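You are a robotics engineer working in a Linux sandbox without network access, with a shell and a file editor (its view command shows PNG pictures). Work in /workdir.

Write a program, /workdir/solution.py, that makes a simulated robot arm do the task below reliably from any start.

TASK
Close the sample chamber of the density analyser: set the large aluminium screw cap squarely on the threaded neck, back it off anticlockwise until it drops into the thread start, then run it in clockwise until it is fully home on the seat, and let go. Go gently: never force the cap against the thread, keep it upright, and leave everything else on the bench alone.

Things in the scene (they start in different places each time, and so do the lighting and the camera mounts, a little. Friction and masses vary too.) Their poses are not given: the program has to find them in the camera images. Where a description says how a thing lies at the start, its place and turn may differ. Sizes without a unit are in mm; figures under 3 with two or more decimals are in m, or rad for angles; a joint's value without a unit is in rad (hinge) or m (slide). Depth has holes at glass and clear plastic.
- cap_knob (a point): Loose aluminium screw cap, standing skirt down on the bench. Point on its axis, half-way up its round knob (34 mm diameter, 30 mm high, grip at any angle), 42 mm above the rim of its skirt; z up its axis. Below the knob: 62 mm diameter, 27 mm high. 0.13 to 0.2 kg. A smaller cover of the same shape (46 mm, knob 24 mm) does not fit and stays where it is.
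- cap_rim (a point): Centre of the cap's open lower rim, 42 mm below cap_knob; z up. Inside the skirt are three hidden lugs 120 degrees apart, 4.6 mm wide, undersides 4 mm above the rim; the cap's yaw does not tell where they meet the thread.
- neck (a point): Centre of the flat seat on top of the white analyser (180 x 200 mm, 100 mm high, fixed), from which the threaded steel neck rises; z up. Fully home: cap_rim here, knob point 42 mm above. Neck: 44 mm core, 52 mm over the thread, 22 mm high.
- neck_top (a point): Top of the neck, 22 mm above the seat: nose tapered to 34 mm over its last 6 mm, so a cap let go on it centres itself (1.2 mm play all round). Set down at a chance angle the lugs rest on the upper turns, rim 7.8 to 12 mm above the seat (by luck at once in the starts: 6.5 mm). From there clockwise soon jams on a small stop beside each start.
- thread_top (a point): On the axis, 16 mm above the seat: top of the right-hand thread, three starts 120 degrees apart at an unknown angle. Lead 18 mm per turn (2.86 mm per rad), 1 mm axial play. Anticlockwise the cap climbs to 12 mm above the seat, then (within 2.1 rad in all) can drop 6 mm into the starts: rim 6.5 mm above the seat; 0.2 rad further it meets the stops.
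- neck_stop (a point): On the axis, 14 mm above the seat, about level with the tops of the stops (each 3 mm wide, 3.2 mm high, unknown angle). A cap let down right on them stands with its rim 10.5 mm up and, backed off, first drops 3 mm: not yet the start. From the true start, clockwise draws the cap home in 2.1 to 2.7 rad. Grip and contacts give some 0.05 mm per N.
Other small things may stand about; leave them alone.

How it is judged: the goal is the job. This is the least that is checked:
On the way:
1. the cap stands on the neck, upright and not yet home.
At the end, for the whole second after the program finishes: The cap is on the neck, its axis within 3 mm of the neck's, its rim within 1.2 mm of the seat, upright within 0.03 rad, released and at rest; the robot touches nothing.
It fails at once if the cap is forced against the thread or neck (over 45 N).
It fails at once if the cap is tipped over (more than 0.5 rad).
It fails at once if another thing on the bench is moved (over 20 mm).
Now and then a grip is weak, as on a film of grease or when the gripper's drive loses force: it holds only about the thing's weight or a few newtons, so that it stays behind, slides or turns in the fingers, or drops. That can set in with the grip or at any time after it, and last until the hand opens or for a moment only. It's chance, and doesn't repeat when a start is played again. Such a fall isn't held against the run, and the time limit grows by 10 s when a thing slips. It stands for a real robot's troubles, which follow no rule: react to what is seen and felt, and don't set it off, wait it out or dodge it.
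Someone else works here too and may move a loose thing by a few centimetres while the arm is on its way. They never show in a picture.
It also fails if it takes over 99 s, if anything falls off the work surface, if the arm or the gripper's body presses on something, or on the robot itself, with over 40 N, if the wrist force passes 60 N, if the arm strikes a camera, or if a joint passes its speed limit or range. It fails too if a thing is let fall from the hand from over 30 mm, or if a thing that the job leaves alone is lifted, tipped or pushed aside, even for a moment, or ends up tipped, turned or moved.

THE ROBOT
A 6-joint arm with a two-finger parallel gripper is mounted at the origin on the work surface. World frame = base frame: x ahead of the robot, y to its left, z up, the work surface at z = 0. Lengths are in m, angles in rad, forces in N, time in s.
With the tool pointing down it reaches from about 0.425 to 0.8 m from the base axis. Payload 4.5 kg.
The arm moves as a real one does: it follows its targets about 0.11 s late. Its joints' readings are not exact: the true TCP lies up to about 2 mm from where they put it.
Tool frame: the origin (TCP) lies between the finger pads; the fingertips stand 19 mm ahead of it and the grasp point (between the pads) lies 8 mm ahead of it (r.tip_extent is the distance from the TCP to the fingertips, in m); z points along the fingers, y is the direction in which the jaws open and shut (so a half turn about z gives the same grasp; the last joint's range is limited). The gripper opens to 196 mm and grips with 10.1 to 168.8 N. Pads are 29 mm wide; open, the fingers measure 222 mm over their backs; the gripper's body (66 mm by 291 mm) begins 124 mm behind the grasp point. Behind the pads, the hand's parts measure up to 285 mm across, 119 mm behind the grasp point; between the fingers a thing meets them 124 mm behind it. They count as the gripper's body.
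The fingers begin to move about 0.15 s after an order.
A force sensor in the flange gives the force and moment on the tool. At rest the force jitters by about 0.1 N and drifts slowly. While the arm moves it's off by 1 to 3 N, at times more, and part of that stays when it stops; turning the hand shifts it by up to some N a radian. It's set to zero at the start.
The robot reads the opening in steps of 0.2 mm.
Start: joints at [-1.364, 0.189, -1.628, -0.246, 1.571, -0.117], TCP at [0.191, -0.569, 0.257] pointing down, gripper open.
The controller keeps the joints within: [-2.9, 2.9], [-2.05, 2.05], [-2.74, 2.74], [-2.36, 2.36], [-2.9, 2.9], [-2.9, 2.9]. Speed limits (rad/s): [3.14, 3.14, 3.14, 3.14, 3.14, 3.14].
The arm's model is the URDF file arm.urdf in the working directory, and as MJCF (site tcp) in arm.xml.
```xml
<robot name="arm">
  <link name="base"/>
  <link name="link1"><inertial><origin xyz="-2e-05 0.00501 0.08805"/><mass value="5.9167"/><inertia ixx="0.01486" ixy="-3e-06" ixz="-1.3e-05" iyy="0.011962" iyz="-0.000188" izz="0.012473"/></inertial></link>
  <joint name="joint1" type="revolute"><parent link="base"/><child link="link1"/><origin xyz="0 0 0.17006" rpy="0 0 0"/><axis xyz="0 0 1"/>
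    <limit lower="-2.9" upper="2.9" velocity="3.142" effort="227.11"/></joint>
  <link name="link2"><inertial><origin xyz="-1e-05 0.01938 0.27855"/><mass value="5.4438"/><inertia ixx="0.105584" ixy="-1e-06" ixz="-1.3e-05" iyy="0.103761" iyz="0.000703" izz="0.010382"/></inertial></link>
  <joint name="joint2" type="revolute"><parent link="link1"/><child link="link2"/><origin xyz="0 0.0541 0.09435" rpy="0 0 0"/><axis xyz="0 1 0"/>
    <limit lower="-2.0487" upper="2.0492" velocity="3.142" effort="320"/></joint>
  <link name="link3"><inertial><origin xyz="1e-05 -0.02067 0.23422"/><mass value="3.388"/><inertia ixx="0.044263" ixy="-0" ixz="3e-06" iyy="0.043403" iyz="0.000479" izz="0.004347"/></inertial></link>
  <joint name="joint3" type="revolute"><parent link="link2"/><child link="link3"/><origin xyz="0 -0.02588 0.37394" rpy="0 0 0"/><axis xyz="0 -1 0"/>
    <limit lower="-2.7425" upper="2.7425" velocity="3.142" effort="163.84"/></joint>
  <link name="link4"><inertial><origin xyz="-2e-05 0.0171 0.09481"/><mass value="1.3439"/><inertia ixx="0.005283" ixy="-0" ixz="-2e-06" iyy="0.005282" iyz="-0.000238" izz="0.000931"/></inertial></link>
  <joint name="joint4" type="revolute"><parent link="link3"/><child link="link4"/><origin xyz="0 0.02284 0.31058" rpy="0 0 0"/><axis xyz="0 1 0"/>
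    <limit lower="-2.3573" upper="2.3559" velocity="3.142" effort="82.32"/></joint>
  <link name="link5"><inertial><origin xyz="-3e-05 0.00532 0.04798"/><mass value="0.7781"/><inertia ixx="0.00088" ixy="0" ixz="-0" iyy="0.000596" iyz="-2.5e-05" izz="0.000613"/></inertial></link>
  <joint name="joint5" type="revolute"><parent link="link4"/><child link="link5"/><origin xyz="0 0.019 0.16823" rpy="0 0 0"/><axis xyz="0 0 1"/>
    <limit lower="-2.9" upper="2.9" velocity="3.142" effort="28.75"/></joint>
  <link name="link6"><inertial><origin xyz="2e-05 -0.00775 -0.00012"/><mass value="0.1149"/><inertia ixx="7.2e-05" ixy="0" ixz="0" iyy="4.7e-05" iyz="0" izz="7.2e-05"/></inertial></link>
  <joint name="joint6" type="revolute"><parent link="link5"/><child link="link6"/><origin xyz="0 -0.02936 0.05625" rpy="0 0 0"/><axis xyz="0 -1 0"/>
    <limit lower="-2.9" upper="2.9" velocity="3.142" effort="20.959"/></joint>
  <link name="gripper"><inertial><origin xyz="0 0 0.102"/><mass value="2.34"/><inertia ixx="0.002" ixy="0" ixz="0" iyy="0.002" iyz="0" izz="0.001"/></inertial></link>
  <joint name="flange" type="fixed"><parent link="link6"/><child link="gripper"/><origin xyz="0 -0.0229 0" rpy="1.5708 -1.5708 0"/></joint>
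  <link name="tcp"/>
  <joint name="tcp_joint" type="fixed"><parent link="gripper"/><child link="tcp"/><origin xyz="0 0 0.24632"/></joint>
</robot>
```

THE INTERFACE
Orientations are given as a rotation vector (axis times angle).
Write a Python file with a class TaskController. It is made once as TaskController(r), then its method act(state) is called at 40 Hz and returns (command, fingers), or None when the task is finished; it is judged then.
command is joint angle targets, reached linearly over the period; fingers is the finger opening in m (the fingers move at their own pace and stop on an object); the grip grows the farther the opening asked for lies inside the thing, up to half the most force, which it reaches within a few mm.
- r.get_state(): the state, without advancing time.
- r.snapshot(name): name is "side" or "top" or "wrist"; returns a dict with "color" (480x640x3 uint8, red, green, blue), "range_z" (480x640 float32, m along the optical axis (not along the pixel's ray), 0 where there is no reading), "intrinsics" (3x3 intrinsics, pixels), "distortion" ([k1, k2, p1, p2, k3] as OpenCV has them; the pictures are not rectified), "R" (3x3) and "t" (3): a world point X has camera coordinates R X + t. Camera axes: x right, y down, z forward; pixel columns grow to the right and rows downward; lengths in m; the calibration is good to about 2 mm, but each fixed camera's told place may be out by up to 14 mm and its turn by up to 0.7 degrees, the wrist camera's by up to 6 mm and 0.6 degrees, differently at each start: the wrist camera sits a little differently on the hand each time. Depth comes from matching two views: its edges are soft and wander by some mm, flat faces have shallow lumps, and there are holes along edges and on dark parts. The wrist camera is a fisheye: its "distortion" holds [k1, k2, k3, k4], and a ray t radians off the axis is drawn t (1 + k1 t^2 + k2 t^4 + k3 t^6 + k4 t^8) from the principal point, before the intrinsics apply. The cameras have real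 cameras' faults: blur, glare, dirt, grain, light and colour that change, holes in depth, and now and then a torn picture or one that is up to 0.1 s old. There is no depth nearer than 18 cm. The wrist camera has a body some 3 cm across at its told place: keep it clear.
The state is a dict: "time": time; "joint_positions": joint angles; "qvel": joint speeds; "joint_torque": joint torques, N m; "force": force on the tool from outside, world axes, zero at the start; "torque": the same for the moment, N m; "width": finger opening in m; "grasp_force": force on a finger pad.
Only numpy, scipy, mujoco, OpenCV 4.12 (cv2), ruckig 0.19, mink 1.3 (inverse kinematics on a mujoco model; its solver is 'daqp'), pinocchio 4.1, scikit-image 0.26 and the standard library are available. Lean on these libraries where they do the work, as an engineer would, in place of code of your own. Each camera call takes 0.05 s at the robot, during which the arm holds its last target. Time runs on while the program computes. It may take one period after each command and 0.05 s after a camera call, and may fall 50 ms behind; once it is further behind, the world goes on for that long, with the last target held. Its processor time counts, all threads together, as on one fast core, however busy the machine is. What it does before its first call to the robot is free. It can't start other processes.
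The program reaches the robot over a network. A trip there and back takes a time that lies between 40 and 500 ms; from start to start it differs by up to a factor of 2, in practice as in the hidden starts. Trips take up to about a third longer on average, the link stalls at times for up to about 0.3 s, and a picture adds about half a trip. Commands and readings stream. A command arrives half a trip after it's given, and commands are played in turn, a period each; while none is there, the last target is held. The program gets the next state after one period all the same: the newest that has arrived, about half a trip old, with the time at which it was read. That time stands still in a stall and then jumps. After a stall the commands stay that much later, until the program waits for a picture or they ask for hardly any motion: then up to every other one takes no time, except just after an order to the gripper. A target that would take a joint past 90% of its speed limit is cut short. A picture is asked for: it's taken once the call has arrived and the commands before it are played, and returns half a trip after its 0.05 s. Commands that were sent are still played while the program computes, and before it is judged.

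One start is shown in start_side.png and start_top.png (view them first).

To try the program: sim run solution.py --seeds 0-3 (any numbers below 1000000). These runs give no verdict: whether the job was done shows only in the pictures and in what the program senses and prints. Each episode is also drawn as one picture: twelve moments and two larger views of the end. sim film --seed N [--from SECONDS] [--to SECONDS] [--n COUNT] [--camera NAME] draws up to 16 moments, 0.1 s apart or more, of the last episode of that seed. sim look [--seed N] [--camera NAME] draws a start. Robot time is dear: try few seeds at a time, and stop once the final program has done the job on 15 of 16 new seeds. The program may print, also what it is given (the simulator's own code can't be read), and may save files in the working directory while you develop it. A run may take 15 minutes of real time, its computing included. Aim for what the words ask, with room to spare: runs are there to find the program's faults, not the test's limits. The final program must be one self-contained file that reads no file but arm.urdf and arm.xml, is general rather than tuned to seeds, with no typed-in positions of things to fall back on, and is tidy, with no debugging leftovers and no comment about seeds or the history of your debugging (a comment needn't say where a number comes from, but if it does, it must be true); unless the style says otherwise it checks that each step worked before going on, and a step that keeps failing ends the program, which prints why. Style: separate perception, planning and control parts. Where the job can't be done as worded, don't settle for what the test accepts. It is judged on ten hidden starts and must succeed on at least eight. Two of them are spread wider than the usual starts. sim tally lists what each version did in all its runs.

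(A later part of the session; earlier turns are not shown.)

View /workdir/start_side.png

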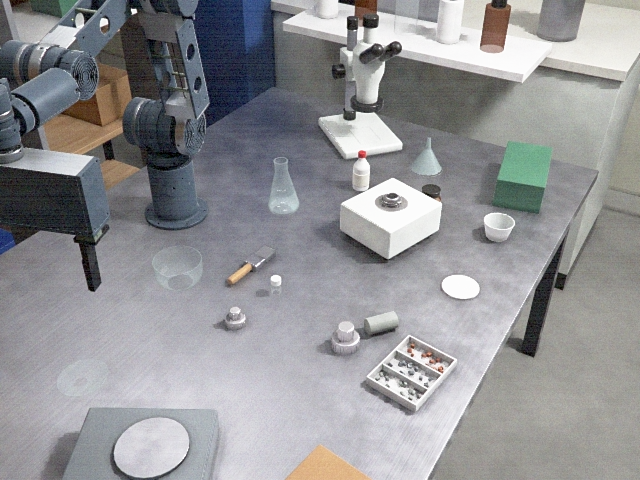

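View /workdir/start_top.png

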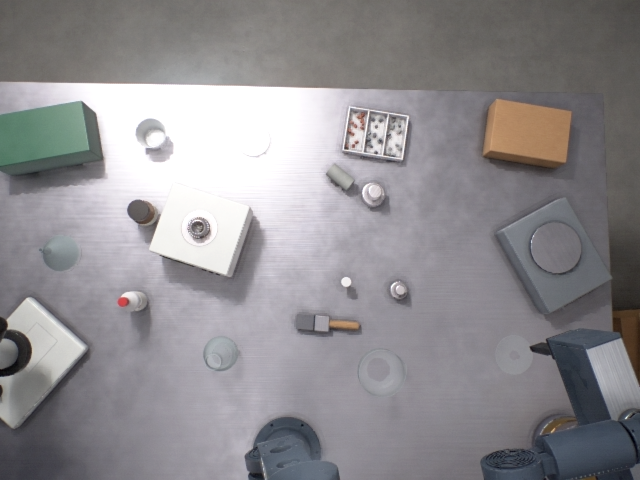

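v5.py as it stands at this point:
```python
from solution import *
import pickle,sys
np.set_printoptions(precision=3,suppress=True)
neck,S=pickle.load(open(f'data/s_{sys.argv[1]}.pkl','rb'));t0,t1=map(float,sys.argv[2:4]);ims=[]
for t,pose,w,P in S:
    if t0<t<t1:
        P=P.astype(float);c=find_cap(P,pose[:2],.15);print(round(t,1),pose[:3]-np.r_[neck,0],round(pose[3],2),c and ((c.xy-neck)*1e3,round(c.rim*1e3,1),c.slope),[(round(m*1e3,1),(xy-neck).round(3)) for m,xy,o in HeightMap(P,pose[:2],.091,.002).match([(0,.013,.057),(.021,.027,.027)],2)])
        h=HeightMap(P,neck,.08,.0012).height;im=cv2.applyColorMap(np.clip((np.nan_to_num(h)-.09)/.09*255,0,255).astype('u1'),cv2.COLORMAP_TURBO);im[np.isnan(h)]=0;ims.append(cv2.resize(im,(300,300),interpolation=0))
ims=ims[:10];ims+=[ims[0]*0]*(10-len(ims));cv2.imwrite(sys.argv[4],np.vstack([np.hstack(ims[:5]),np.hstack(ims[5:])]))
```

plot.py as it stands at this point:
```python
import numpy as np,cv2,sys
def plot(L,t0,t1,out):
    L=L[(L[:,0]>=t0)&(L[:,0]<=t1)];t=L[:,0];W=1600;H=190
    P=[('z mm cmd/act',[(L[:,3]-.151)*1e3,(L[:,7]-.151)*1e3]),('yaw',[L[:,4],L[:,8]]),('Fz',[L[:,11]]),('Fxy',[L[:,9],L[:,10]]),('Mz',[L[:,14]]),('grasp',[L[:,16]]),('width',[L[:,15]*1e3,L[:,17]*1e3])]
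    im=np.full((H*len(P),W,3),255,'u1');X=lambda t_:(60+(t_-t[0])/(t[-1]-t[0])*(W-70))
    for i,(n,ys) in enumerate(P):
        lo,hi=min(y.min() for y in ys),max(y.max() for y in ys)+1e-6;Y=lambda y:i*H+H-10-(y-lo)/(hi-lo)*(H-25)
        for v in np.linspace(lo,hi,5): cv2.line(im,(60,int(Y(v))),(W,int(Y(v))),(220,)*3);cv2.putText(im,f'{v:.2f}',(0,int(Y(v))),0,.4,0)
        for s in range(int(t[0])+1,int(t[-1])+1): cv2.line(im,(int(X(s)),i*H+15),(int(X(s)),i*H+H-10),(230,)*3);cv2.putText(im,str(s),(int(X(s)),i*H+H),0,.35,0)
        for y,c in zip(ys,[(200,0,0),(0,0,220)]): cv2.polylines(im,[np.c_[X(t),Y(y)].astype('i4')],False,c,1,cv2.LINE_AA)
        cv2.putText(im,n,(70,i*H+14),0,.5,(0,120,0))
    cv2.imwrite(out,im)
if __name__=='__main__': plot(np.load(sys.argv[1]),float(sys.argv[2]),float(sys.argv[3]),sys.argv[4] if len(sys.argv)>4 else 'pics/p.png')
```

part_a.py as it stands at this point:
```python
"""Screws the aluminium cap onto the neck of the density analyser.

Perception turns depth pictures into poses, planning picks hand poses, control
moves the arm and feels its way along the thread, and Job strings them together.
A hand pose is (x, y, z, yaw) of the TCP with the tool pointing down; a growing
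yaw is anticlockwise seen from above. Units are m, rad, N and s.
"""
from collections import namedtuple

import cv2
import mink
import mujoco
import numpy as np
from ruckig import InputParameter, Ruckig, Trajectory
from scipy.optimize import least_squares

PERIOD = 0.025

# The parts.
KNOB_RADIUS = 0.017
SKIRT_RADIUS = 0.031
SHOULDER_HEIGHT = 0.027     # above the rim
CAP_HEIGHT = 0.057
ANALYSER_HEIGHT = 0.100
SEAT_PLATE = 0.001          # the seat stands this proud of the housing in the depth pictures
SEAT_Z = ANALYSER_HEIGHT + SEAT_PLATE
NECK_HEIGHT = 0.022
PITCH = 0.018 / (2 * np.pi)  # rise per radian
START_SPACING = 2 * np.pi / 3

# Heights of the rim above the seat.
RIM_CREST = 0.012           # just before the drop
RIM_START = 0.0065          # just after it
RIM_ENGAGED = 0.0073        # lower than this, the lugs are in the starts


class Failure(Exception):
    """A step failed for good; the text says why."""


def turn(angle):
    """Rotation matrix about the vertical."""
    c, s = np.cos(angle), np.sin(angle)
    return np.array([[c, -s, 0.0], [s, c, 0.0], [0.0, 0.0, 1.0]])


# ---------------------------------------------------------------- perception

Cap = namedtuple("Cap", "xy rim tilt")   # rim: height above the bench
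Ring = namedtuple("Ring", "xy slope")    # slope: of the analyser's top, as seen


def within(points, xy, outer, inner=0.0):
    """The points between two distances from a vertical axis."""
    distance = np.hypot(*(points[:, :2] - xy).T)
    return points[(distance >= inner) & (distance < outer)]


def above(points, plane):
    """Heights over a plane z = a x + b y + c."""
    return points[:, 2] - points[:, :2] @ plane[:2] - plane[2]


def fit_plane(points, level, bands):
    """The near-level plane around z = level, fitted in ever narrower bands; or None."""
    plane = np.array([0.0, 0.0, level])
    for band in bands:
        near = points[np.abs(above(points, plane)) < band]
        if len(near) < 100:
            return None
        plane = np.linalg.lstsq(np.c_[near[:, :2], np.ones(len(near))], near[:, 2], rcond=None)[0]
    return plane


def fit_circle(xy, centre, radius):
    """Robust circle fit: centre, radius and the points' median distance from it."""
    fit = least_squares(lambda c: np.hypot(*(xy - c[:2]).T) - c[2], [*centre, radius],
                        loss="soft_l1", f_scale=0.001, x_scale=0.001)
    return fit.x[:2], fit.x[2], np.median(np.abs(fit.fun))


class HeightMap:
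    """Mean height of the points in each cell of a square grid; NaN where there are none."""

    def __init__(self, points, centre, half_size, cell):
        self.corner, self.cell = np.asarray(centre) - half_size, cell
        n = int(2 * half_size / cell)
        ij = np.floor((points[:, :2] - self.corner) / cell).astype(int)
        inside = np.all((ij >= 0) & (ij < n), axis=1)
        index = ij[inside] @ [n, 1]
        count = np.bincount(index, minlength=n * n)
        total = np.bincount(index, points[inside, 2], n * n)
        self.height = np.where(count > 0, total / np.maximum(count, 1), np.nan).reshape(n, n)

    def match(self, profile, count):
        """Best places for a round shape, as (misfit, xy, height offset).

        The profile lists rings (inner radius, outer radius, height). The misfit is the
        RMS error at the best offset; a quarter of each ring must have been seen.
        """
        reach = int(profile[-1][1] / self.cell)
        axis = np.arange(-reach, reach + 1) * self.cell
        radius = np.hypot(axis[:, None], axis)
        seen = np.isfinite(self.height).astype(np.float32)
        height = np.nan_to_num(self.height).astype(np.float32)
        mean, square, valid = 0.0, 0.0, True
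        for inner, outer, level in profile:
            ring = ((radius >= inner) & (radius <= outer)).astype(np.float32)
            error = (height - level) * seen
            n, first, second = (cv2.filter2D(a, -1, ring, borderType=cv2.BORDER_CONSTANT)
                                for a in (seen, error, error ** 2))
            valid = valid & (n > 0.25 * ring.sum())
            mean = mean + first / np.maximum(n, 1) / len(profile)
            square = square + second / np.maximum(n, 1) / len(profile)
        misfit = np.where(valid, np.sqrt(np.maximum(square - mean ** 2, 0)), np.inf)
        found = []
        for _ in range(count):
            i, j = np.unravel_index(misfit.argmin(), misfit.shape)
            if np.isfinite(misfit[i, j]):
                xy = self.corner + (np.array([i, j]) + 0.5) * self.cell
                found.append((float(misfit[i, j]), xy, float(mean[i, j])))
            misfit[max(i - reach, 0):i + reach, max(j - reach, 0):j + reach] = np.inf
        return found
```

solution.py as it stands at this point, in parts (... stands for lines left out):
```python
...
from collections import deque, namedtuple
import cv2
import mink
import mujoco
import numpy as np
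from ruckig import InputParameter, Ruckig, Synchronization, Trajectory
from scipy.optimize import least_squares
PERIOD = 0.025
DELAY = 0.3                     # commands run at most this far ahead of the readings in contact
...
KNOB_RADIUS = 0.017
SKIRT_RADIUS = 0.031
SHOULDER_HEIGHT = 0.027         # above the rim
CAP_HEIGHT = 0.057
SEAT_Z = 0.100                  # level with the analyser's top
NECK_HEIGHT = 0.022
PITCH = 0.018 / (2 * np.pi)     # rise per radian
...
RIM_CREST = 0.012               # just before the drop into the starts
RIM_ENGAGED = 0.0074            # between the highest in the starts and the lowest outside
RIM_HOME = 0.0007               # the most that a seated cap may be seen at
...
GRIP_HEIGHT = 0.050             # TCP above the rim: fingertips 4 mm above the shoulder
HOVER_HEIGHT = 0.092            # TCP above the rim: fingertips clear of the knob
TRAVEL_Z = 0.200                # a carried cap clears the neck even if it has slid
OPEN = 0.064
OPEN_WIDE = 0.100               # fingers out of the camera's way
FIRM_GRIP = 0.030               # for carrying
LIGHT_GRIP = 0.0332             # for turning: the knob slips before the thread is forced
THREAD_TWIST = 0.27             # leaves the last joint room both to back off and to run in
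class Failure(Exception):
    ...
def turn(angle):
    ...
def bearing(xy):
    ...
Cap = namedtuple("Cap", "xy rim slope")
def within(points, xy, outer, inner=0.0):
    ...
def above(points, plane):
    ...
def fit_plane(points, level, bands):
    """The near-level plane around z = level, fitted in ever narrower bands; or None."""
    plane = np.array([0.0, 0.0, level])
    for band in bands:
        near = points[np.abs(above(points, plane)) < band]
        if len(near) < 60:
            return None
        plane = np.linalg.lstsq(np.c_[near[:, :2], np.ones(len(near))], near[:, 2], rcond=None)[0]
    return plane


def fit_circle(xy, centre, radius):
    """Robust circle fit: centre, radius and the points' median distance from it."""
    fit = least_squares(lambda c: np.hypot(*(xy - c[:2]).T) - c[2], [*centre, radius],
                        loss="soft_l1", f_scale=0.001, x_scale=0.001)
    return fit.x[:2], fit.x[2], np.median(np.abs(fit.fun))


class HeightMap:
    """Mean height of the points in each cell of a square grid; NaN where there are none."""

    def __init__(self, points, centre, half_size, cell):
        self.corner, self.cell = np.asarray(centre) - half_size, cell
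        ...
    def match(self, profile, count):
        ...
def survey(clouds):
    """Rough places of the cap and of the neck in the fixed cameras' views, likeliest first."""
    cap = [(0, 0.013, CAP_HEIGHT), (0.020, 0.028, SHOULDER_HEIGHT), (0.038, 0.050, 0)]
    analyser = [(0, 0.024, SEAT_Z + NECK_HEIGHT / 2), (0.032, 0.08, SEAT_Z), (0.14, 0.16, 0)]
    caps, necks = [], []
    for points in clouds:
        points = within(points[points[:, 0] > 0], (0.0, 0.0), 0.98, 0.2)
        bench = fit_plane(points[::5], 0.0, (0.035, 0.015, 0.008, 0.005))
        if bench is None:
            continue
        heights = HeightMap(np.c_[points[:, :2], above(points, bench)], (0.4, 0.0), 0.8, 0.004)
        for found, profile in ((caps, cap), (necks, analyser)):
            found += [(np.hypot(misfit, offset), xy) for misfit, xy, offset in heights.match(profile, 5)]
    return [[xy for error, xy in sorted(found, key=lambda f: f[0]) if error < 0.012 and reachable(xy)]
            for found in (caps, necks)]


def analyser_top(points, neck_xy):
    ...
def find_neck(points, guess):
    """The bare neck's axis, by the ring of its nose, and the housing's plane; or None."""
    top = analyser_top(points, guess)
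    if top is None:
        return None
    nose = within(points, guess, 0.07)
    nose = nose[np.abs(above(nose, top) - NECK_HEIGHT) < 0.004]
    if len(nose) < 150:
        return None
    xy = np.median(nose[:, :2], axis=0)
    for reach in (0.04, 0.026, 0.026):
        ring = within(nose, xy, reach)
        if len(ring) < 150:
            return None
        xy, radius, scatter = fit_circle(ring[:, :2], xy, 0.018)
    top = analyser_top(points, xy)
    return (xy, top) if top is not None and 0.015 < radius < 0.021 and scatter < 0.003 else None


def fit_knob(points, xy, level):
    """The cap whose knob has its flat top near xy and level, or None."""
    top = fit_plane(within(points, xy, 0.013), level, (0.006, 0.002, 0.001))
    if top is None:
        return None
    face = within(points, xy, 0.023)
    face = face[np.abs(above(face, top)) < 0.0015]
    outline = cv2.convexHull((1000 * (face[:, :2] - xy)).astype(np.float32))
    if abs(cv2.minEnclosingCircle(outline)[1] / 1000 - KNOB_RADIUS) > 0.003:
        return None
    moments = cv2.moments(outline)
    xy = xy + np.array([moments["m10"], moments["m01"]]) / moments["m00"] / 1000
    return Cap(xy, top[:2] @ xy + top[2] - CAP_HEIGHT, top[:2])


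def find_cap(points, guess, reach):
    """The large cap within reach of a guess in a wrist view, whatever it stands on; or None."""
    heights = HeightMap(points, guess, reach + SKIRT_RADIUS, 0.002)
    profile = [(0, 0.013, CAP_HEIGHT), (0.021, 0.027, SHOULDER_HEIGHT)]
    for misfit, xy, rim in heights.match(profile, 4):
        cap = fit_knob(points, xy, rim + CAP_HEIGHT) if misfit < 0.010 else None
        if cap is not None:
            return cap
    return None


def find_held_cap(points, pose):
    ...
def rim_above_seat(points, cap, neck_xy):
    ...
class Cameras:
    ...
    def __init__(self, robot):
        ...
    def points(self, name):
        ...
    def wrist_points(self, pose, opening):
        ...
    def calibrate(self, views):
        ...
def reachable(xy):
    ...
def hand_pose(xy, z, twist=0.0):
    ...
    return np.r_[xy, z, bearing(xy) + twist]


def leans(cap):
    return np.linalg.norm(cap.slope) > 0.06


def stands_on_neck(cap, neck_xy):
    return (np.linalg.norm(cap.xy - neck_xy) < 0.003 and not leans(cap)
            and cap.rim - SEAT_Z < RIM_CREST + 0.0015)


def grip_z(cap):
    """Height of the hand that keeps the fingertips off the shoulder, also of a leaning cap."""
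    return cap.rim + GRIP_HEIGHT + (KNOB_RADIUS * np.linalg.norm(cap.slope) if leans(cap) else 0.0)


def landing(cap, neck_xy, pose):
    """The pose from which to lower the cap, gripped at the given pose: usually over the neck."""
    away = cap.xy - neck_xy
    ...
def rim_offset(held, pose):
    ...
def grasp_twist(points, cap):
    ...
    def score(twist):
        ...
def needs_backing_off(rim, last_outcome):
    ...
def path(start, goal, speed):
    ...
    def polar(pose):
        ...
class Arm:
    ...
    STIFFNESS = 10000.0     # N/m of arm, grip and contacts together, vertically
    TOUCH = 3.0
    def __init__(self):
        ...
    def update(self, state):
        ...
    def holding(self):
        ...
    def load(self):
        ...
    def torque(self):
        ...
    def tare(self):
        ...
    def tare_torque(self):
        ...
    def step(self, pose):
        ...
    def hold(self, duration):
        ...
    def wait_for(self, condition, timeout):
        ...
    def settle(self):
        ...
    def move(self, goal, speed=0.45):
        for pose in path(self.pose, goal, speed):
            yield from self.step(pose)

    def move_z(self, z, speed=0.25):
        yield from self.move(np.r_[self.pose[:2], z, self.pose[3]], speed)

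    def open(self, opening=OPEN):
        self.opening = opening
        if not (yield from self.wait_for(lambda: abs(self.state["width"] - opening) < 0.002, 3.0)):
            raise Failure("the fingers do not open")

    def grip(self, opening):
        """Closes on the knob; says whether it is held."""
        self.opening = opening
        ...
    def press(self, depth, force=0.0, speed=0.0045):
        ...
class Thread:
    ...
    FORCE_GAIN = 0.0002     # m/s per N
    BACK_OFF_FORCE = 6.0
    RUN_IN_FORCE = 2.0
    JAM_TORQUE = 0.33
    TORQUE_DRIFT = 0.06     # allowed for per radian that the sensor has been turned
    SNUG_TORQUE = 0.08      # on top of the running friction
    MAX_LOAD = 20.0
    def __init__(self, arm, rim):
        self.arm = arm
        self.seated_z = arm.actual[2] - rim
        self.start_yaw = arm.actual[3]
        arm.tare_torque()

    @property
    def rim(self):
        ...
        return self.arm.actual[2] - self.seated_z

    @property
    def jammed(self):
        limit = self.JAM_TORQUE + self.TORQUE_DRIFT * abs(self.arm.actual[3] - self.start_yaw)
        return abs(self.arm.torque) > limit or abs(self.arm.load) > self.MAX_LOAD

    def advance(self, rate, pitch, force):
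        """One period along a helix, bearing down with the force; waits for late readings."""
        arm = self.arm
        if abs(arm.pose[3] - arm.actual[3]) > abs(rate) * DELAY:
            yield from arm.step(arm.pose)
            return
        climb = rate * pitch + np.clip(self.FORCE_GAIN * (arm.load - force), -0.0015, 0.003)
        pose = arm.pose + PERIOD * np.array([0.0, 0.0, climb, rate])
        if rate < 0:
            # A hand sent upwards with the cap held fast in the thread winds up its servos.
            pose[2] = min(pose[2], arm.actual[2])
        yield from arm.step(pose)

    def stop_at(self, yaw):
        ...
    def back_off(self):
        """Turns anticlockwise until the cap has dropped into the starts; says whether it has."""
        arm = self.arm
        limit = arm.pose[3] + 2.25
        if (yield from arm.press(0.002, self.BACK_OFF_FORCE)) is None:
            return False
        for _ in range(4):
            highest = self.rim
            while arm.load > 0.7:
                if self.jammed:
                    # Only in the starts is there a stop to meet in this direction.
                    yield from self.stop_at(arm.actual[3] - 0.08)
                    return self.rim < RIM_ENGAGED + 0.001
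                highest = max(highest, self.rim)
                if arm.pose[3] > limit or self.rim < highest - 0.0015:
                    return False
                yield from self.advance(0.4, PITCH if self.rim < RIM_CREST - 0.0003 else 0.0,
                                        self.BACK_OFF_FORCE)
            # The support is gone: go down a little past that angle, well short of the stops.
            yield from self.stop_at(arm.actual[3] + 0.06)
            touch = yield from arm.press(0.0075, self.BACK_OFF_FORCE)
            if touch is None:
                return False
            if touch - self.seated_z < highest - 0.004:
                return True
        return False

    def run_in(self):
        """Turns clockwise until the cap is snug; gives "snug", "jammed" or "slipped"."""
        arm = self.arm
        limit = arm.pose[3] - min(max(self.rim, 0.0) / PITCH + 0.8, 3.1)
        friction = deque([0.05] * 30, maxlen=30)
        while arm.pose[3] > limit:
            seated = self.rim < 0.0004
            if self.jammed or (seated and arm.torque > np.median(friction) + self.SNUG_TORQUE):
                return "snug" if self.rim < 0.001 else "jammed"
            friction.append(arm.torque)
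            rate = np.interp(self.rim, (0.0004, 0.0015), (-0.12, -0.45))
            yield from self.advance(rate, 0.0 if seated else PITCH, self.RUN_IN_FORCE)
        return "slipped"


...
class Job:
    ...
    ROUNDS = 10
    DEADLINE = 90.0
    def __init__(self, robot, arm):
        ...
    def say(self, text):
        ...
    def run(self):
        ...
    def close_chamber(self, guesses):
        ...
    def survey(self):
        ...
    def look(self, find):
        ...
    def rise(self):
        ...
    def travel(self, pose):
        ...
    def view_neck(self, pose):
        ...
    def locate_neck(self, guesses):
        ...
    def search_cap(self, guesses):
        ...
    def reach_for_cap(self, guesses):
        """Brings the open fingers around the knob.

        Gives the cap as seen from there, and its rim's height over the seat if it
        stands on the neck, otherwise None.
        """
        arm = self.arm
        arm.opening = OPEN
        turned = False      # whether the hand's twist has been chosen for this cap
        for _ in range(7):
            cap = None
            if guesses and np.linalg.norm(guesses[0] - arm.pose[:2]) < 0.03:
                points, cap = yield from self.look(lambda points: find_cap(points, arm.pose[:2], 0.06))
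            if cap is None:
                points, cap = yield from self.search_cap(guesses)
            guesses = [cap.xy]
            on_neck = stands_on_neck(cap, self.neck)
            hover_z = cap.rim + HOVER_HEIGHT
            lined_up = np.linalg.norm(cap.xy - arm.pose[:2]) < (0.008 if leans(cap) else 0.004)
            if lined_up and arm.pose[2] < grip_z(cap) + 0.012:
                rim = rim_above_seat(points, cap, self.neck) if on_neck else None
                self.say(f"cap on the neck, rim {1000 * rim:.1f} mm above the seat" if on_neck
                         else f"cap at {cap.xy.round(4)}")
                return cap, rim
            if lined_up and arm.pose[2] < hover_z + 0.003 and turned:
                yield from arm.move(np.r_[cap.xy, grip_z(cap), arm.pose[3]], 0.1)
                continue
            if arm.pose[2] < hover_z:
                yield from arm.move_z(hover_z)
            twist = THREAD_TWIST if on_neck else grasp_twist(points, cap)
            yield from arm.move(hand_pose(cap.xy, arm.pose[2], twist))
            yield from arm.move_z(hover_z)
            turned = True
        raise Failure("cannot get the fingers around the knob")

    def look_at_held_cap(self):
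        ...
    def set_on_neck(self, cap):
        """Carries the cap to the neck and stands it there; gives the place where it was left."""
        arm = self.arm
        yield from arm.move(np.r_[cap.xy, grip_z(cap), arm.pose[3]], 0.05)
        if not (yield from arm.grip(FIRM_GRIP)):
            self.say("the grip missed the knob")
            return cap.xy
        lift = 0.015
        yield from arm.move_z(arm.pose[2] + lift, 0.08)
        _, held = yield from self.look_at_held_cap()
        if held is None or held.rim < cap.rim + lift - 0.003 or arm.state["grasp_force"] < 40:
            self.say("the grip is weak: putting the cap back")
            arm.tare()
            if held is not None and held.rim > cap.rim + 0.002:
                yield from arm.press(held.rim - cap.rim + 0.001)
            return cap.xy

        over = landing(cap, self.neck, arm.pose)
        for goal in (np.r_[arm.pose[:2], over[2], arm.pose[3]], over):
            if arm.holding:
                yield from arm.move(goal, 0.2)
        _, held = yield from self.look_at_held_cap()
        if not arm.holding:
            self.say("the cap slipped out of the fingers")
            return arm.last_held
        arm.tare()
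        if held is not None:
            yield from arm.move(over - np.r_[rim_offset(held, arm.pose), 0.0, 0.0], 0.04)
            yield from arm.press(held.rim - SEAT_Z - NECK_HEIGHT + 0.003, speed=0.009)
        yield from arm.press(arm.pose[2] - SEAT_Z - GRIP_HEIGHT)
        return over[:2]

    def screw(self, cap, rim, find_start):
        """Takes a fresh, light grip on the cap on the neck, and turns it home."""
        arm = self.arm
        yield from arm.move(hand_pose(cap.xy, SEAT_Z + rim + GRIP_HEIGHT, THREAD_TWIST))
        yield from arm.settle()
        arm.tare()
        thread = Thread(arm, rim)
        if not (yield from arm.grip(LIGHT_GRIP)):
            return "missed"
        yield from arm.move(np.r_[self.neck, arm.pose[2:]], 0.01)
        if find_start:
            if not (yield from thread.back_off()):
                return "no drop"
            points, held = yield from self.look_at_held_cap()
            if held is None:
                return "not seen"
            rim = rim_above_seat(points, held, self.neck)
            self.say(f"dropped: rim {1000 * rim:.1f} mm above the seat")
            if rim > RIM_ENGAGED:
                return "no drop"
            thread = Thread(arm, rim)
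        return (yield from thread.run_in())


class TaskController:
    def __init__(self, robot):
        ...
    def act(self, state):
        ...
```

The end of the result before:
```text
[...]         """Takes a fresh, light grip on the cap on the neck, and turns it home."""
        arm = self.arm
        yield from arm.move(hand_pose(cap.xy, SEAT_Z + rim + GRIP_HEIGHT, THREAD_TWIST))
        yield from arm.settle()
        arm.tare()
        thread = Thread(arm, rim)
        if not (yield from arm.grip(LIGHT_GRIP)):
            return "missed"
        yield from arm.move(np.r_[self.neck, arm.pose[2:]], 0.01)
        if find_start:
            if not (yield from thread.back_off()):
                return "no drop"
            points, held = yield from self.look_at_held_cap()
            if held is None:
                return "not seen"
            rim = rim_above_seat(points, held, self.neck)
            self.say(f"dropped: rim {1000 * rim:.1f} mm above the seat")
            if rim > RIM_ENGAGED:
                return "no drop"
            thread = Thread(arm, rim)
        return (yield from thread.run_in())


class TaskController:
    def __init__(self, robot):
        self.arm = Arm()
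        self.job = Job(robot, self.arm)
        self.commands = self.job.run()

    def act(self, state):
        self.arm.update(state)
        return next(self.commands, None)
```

```bash
cd /workdir; python3 v5.py 7522 30 60 pics/p1.png; python3 plot.py data/e_7522.npy 33 58 pics/p2.png; python3 v5.py 7525 9 26 pics/p3.png;  python3 v5.py 7525 36 56 pics/p4.png
```

View /workdir/pics/p2.png

```text
31.8 [ 0.    -0.     0.157] 0.58 (array([-1.816, -1.582]), np.float64(110.2), array([0.029, 0.065])) [(8.5, array([ 0.002, -0.006])), (14.2, array([-0.06 ,  0.026]))]
32.7 [-0.001  0.     0.156] 0.58 (array([-0.022,  0.018]), np.float64(106.5), array([-0.003,  0.013])) [(2.7, array([-0.003, -0.002])), (14.3, array([-0.055,  0.046]))]
48.8 [-0.     0.     0.149] -2.71 (array([2.283, 2.09 ]), np.float64(102.8), array([0.002, 0.006])) [(2.4, array([0.004, 0.004])), (14.2, array([ 0.056, -0.054]))]
50.8 [0.002 0.002 0.168] -2.71 (array([1.031, 1.541]), np.float64(102.8), array([ 0.01 , -0.008])) [(2.3, array([0.002, 0.004])), (14.1, array([ 0.052, -0.03 ]))]
51.7 [0.002 0.002 0.168] -2.71 (array([1.17 , 1.528]), np.float64(102.8), array([ 0.001, -0.009])) [(1.9, array([0.004, 0.002])), (14.5, array([-0.048,  0.07 ]))]
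54.9 [0.001 0.002 0.195] 0.37 (array([0.495, 1.341]), np.float64(102.8), array([0.013, 0.002])) [(3.0, array([-0.001,  0.002])), (13.9, array([-0.059,  0.032]))]
56.3 [0.001 0.001 0.153] 0.37 (array([0.567, 0.642]), np.float64(102.7), array([0.009, 0.007])) [(3.5, array([-0.003, -0.001])), (14.3, array([-0.051,  0.059]))]
11.7 [-0.181 -0.54   0.2  ] -0.75 (array([-191.211, -548.648]), np.float64(0.2), array([ 0.014, -0.   ])) [(7.1, array([-0.195, -0.55 ])), (14.3, array([-0.179, -0.454]))]
14.6 [ 0.15  -0.348  0.074] -0.62 None [(11.1, array([ 0.148, -0.348])), (11.2, array([ 0.176, -0.314]))]
14.6 [ 0.15  -0.348  0.074] -0.62 None [(11.3, array([ 0.172, -0.318])), (11.3, array([ 0.15 , -0.346]))]
14.6 [ 0.15  -0.348  0.074] -0.62 None [(10.9, array([ 0.148, -0.35 ])), (11.1, array([ 0.174, -0.314]))]
17.4 [ 0.149 -0.348  0.2  ] -0.2 None [(10.9, array([ 0.145, -0.35 ])), (13.3, array([ 0.195, -0.404]))]
17.4 [ 0.149 -0.348  0.2  ] -0.2 None [(10.9, array([ 0.147, -0.35 ])), (13.4, array([ 0.195, -0.404]))]
17.4 [ 0.149 -0.348  0.2  ] -0.2 None [(10.9, array([ 0.147, -0.35 ])), (13.2, array([ 0.193, -0.402]))]
20.3 [-0.181 -0.54   0.2  ] 0.82 (array([-191.386, -549.039]), np.float64(0.3), array([-0.007, -0.014])) [(6.8, array([-0.191, -0.546])), (14.2, array([-0.185, -0.618]))]
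23.2 [-0.191 -0.549  0.093] -0.78 (array([-191.919, -549.58 ]), np.float64(0.1), array([0.007, 0.012])) [(2.4, array([-0.193, -0.547])), (14.4, array([-0.193, -0.477]))]
24.5 [-0.192 -0.55   0.05 ] -0.78 (array([-191.89 , -549.968]), np.float64(-0.0), array([0.01 , 0.003])) [(3.2, array([-0.194, -0.548])), (14.1, array([-0.16 , -0.486]))]
36.3 [ 0.012 -0.053  0.201] 1.79 (array([ 12.988, -54.184]), np.float64(108.2), array([-0.114,  0.408])) [(5.6, array([ 0.012, -0.051])), (14.6, array([0.076, 0.003]))]
37.6 [ 0.013 -0.054  0.166] 1.79 (array([ 13.297, -54.223]), np.float64(108.2), array([-0.116,  0.392])) [(5.7, array([ 0.013, -0.05 ])), (14.7, array([0.081, 0.022]))]
39.4 [ 0.013 -0.054  0.18 ] 1.79 (array([ 13.14, -54.22]), np.float64(123.4), array([-0.096,  0.379])) [(4.7, array([ 0.013, -0.05 ])), (14.6, array([0.079, 0.012]))]
41.7 [ 0.016 -0.066  0.2  ] 0.52 (array([ 16.784, -65.61 ]), np.float64(143.8), array([0.294, 0.196])) [(5.3, array([ 0.02 , -0.064])), (12.8, array([-0.016, -0.006]))]
49.3 [-0.005 -0.079  0.164] 0.52 (array([ 16.685, -67.616]), np.float64(100.2), array([-0.008,  0.011])) [(1.6, array([ 0.013, -0.069])), (11.7, array([ 0.011, -0.009]))]
51.8 [ 0.017 -0.068  0.192] -1.06 (array([ 16.978, -66.763]), np.float64(100.1), array([0.009, 0.019])) [(1.9, array([ 0.017, -0.064])), (12.3, array([ 0.001, -0.008]))]
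53.1 [ 0.017 -0.067  0.15 ] -1.06 (array([ 16.949, -66.928]), np.float64(100.1), array([0.005, 0.004])) [(3.1, array([ 0.017, -0.065])), (14.5, array([0.071, 0.009]))]
54.9 [ 0.017 -0.067  0.165] -1.06 None [(11.1, array([ 0.021, -0.067])), (14.5, array([ 0.047, -0.005]))]
```

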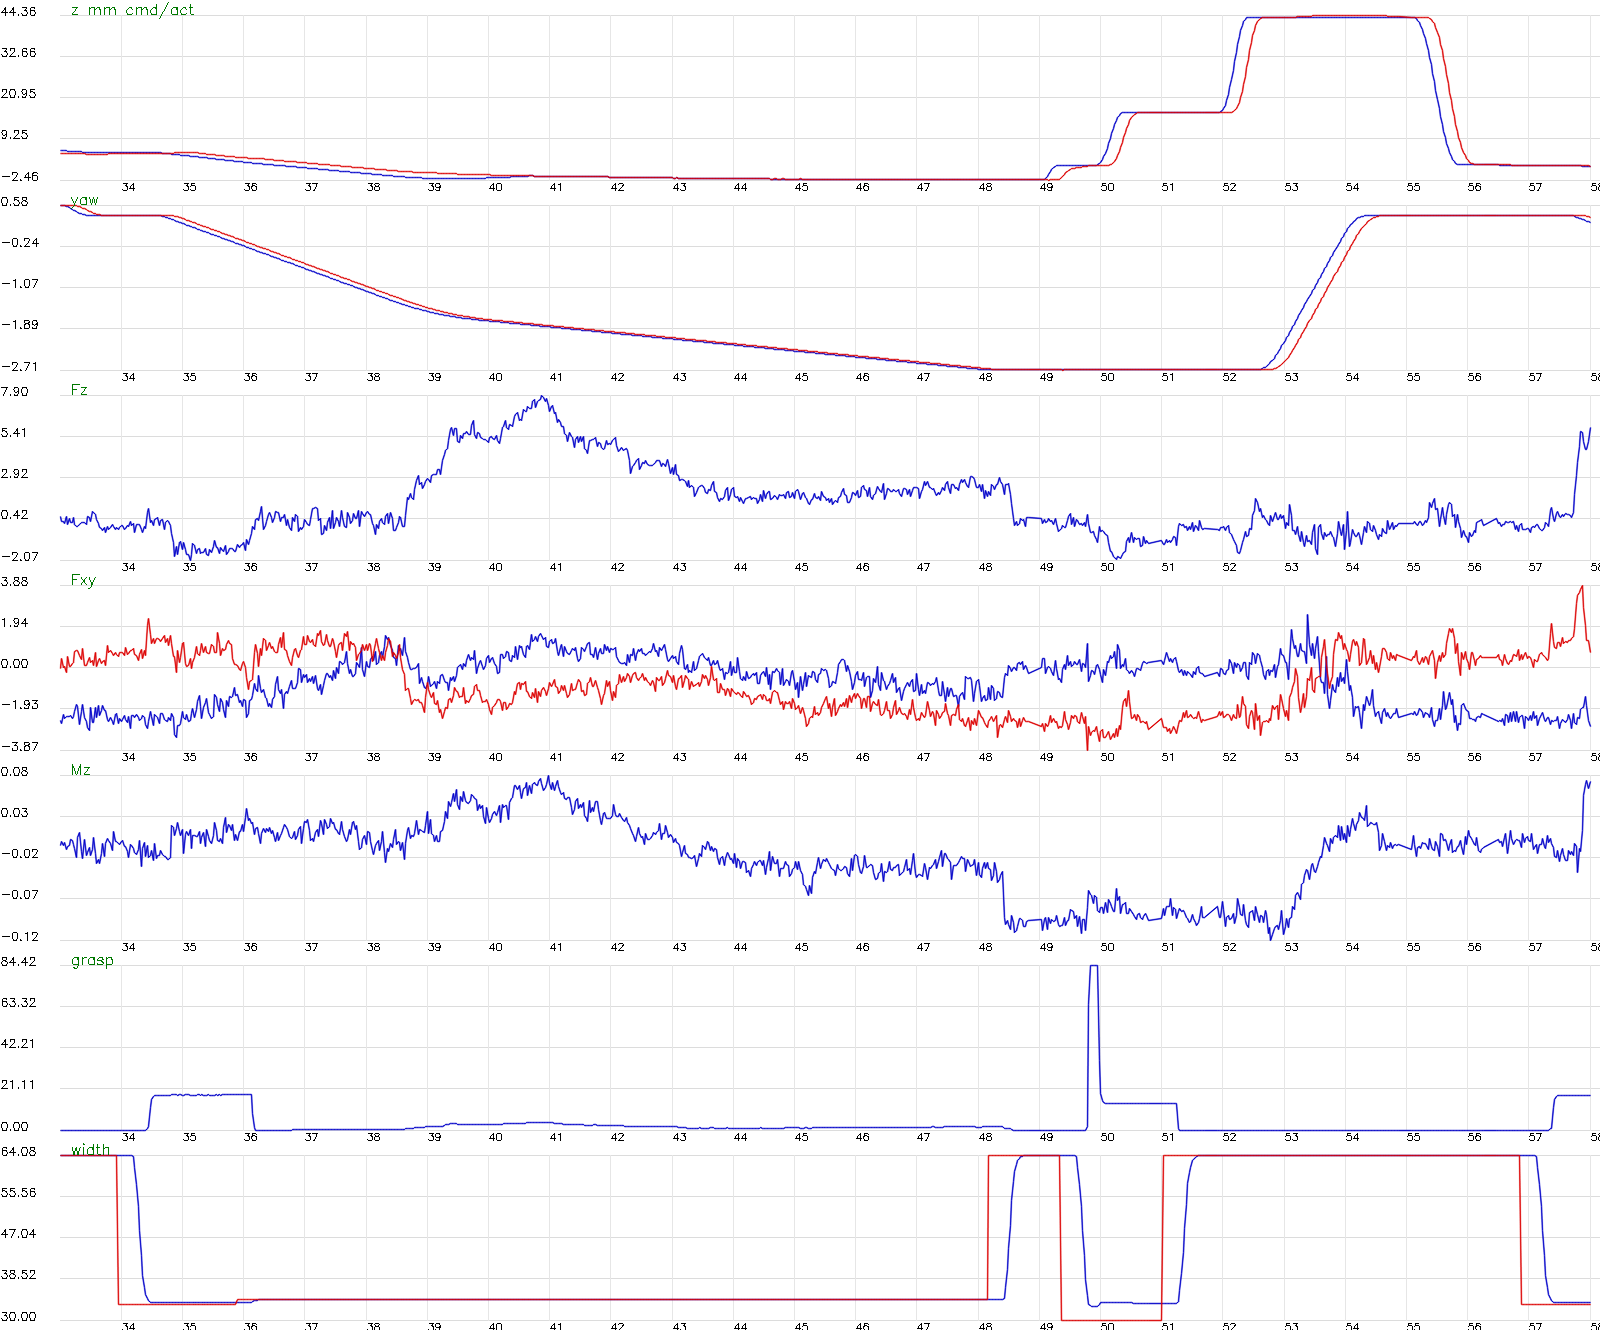

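```bash
cd /workdir; cp solution.py old.py; python3 - <<'E'
s=open('solution.py').read()
def R(a,b):
    global s
    assert s.count(a)==1,a
    s=s.replace(a,b)
def B(a,b,new):
    global s
    assert s.count(a)==1,a
    i=s.index(a);j=s.index(b,i);s=s[:i]+new+s[j:]
R('''if error < 0.012 and reachable(xy)]
            for found in (caps, necks)]''','''if error < limit and reachable(xy)]
            for found, limit in ((caps, 0.012), (necks, 0.025))]''')
R('''    return Cap(xy, top[:2] @ xy + top[2] - CAP_HEIGHT, top[:2])
''','''    cap = Cap(xy, top[:2] @ xy + top[2] - CAP_HEIGHT, top[:2])
    flat = np.abs(above(within(points, xy, 0.012), top)) < 0.0015
    # A lower thing, like the small cover, would have its rim under the bench.
    return cap if flat.sum() > 0.85 * len(flat) and cap.rim > -0.005 else None
''')
R("heights.match(profile, 4)","heights.match(profile, 6)")
B("def stands_on_neck","def grip_z",'''def stands_on_neck(cap, neck_xy):
    """Whether the cap is fit to be turned. Low on the neck it always is: it must not be lifted."""
    rim = cap.rim - SEAT_Z
    return (np.linalg.norm(cap.xy - neck_xy) < 0.008
            and (rim < RIM_ENGAGED or (rim < RIM_CREST + 0.0015 and not leans(cap))))


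''')
R("lined_up = np.linalg.norm(cap.xy - arm.pose[:2]) < (0.008 if leans(cap) else 0.004)","lined_up = np.linalg.norm(cap.xy - arm.pose[:2]) < 0.006")
R('''        return None


class Thread''','''        return None

    def pull(self, height, speed=0.007):
        """Raises the hand slowly, and gives way if the load catches on something."""
        ceiling = self.pose[2] + height
        self.tare()
        for _ in range(round(4 * height / speed / PERIOD)):
            if self.load < -8.0:
                yield from self.step(np.r_[self.pose[:2], self.actual[2], self.pose[3]])
                return
            if self.pose[2] >= ceiling:
                return
            z = min(self.pose[2] + speed * PERIOD, self.actual[2] + speed * DELAY, ceiling)
            yield from self.step(np.r_[self.pose[:2], z, self.pose[3]])


class Thread''')
R('''        yield from arm.move_z(arm.pose[2] + lift, 0.08)
''','''        if np.linalg.norm(cap.xy - self.neck) < 0.04:
            yield from arm.pull(lift)
        else:
            yield from arm.move_z(arm.pose[2] + lift, 0.08)
''')
R("the grip is weak: putting the cap back","the cap has not come up cleanly: putting it back")
R('''        arm.tare_torque()

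''','''        self.grip_force = arm.state["grasp_force"]
        arm.tare_torque()

''')
R('''    def advance(self''','''    @property
    def grip_lost(self):
        return self.arm.state["grasp_force"] < 0.8 * self.grip_force

    def advance(self''')
R("if arm.pose[3] > limit or self.rim < highest - 0.0015:","if arm.pose[3] > limit or self.grip_lost or self.rim < highest - 0.0015:")
R('''        while arm.pose[3] > limit:
            seated = self.rim < 0.0004
''','''        while arm.pose[3] > limit and not self.grip_lost:
            seated = self.rim < 0.0004
            if seated:
                limit = max(limit, arm.pose[3] - 0.75)      # twice the thread's play
''')
R('''        thread = Thread(arm, rim)
        if not (yield from arm.grip(LIGHT_GRIP)):
            return "missed"
''','''        if not (yield from arm.grip(LIGHT_GRIP)):
            return "missed"
        thread = Thread(arm, rim)
''')
R('f"dropped: rim','f"backed off: rim')
R('''    def open(self, opening=OPEN):
        self.opening = opening
        if not (yield from self.wait_for(lambda: abs(self.state["width"] - opening)''','''    def open(self):
        self.opening = OPEN
        if not (yield from self.wait_for(lambda: abs(self.state["width"] - OPEN)''')
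R("RIM_START = ","RIM_START = ") if "RIM_START" in s else None
open('solution.py','w').write(s)
E
cat > v6.py <<'E'
import solution as N, old as O, pickle,glob,numpy as np
n=0
for f in glob.glob('data/s_*.pkl'):
    neck,S=pickle.load(open(f,'rb'))
    for t,pose,w,P in S:
        if t<9: continue
        P=P.astype(float);g=(lambda M:M.find_held_cap(P,pose)) if w<.04 else (lambda M:M.find_cap(P,pose[:2],.17))
        a,b=g(O),g(N);n+=1
        if (a is None)!=(b is None) or (a and np.linalg.norm(a.xy-b.xy)>1e-6): print(f,round(t,1),w,a,b)
        if b and b.rim<.09:
            fl=np.abs(N.within(P,b.xy,.012)[:,2]-b.rim-.057)<.0015
            if fl.mean()<.97: print('flat',fl.mean(),f,t)
print(n)
E
python3 v6.py
```

```text
flat 0.9614035087719298 data/s_7535.pkl 10.15
flat 0.9628180039138943 data/s_7535.pkl 12.9583
flat 0.940959409594096 data/s_15192.pkl 11.2917
flat 0.9520295202952029 data/s_7525.pkl 11.7083
flat 0.9213483146067416 data/s_7525.pkl 20.3
flat 0.9584905660377359 data/s_10880.pkl 9.85
flat 0.9219330855018587 data/s_10880.pkl 9.85
data/s_15195.pkl 11.2 0.06407800000000001 Cap(xy=array([ 0.68243681, -0.14493902]), rim=np.float64(-0.019349761047439906), slope=array([ 0.10949944, -0.11370114])) Cap(xy=array([ 0.47142575, -0.23197948]), rim=np.float64(0.00021168921610530134), slope=array([0.03411484, 0.03728827]))
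flat 0.8356643356643356 data/s_15195.pkl 11.175
data/s_15195.pkl 11.2 0.06407800000000001 Cap(xy=array([ 0.68258217, -0.14495199]), rim=np.float64(-0.01954763963195493), slope=array([ 0.14865211, -0.13861528])) None
flat 0.8487972508591065 data/s_15195.pkl 11.175
flat 0.9363957597173145 data/s_15195.pkl 12.8833
flat 0.9219858156028369 data/s_15195.pkl 12.8833
flat 0.9659863945578231 data/s_23776.pkl 10.6667
data/s_23776.pkl 13.5 0.06407800000000001 Cap(xy=array([ 0.68883433, -0.14708665]), rim=np.float64(-0.01868730040208518), slope=array([ 0.02373221, -0.03879782])) Cap(xy=array([ 0.58336371, -0.30172374]), rim=np.float64(4.707241125094519e-05), slope=array([ 0.01166276, -0.0042965 ]))
flat 0.9577464788732394 data/s_23783.pkl 11.725
flat 0.960431654676259 data/s_23783.pkl 24.5167
flat 0.9431818181818182 data/s_2549.pkl 11.025
flat 0.9440559440559441 data/s_2554.pkl 11.2417
flat 0.933579335793358 data/s_2547.pkl 11.675
flat 0.9688109161793372 data/s_2547.pkl 14.5333
flat 0.9407407407407408 data/s_7536.pkl 9.6417
flat 0.968299711815562 data/s_7536.pkl 14.0583
flat 0.946236559139785 data/s_18432.pkl 10.775
flat 0.9693053311793215 data/s_18432.pkl 16.45
flat 0.96875 data/s_23779.pkl 11.275
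flat 0.9672727272727273 data/s_7522.pkl 10.6
flat 0.9540636042402827 data/s_15193.pkl 11.675
flat 0.950354609929078 data/s_18435.pkl 11.25
flat 0.9175627240143369 data/s_12063.pkl 9.9667
data/s_12063.pkl 28.9 0.06407800000000001 Cap(xy=array([ 0.51741529, -0.34942742]), rim=np.float64(-0.02012966398416407), slope=array([-0.01179847, -0.35551382])) None
data/s_12063.pkl 28.9 0.06407800000000001 Cap(xy=array([ 0.5195679 , -0.35068891]), rim=np.float64(-0.01950841609693394), slope=array([-0.07204193, -0.33973483])) None
data/s_12063.pkl 28.9 0.06407800000000001 Cap(xy=array([ 0.51798656, -0.34854276]), rim=np.float64(-0.020634392817493068), slope=array([-0.04641703, -0.39014691])) None
flat 0.9566787003610109 data/s_7538.pkl 9.025
flat 0.9444444444444444 data/s_15190.pkl 10.775
flat 0.9522058823529411 data/s_23782.pkl 11.675
flat 0.95703125 data/s_23782.pkl 14.5583
data/s_23782.pkl 62.1 0.06407800000000001 Cap(xy=array([0.54802521, 0.15333622]), rim=np.float64(0.10894497863479047), slope=array([-0.07376551,  0.31851551])) None
data/s_23782.pkl 78.3 0.06407800000000001 Cap(xy=array([0.54753589, 0.15296834]), rim=np.float64(0.10911691034317533), slope=array([-0.02404976,  0.33357745])) None
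309
```

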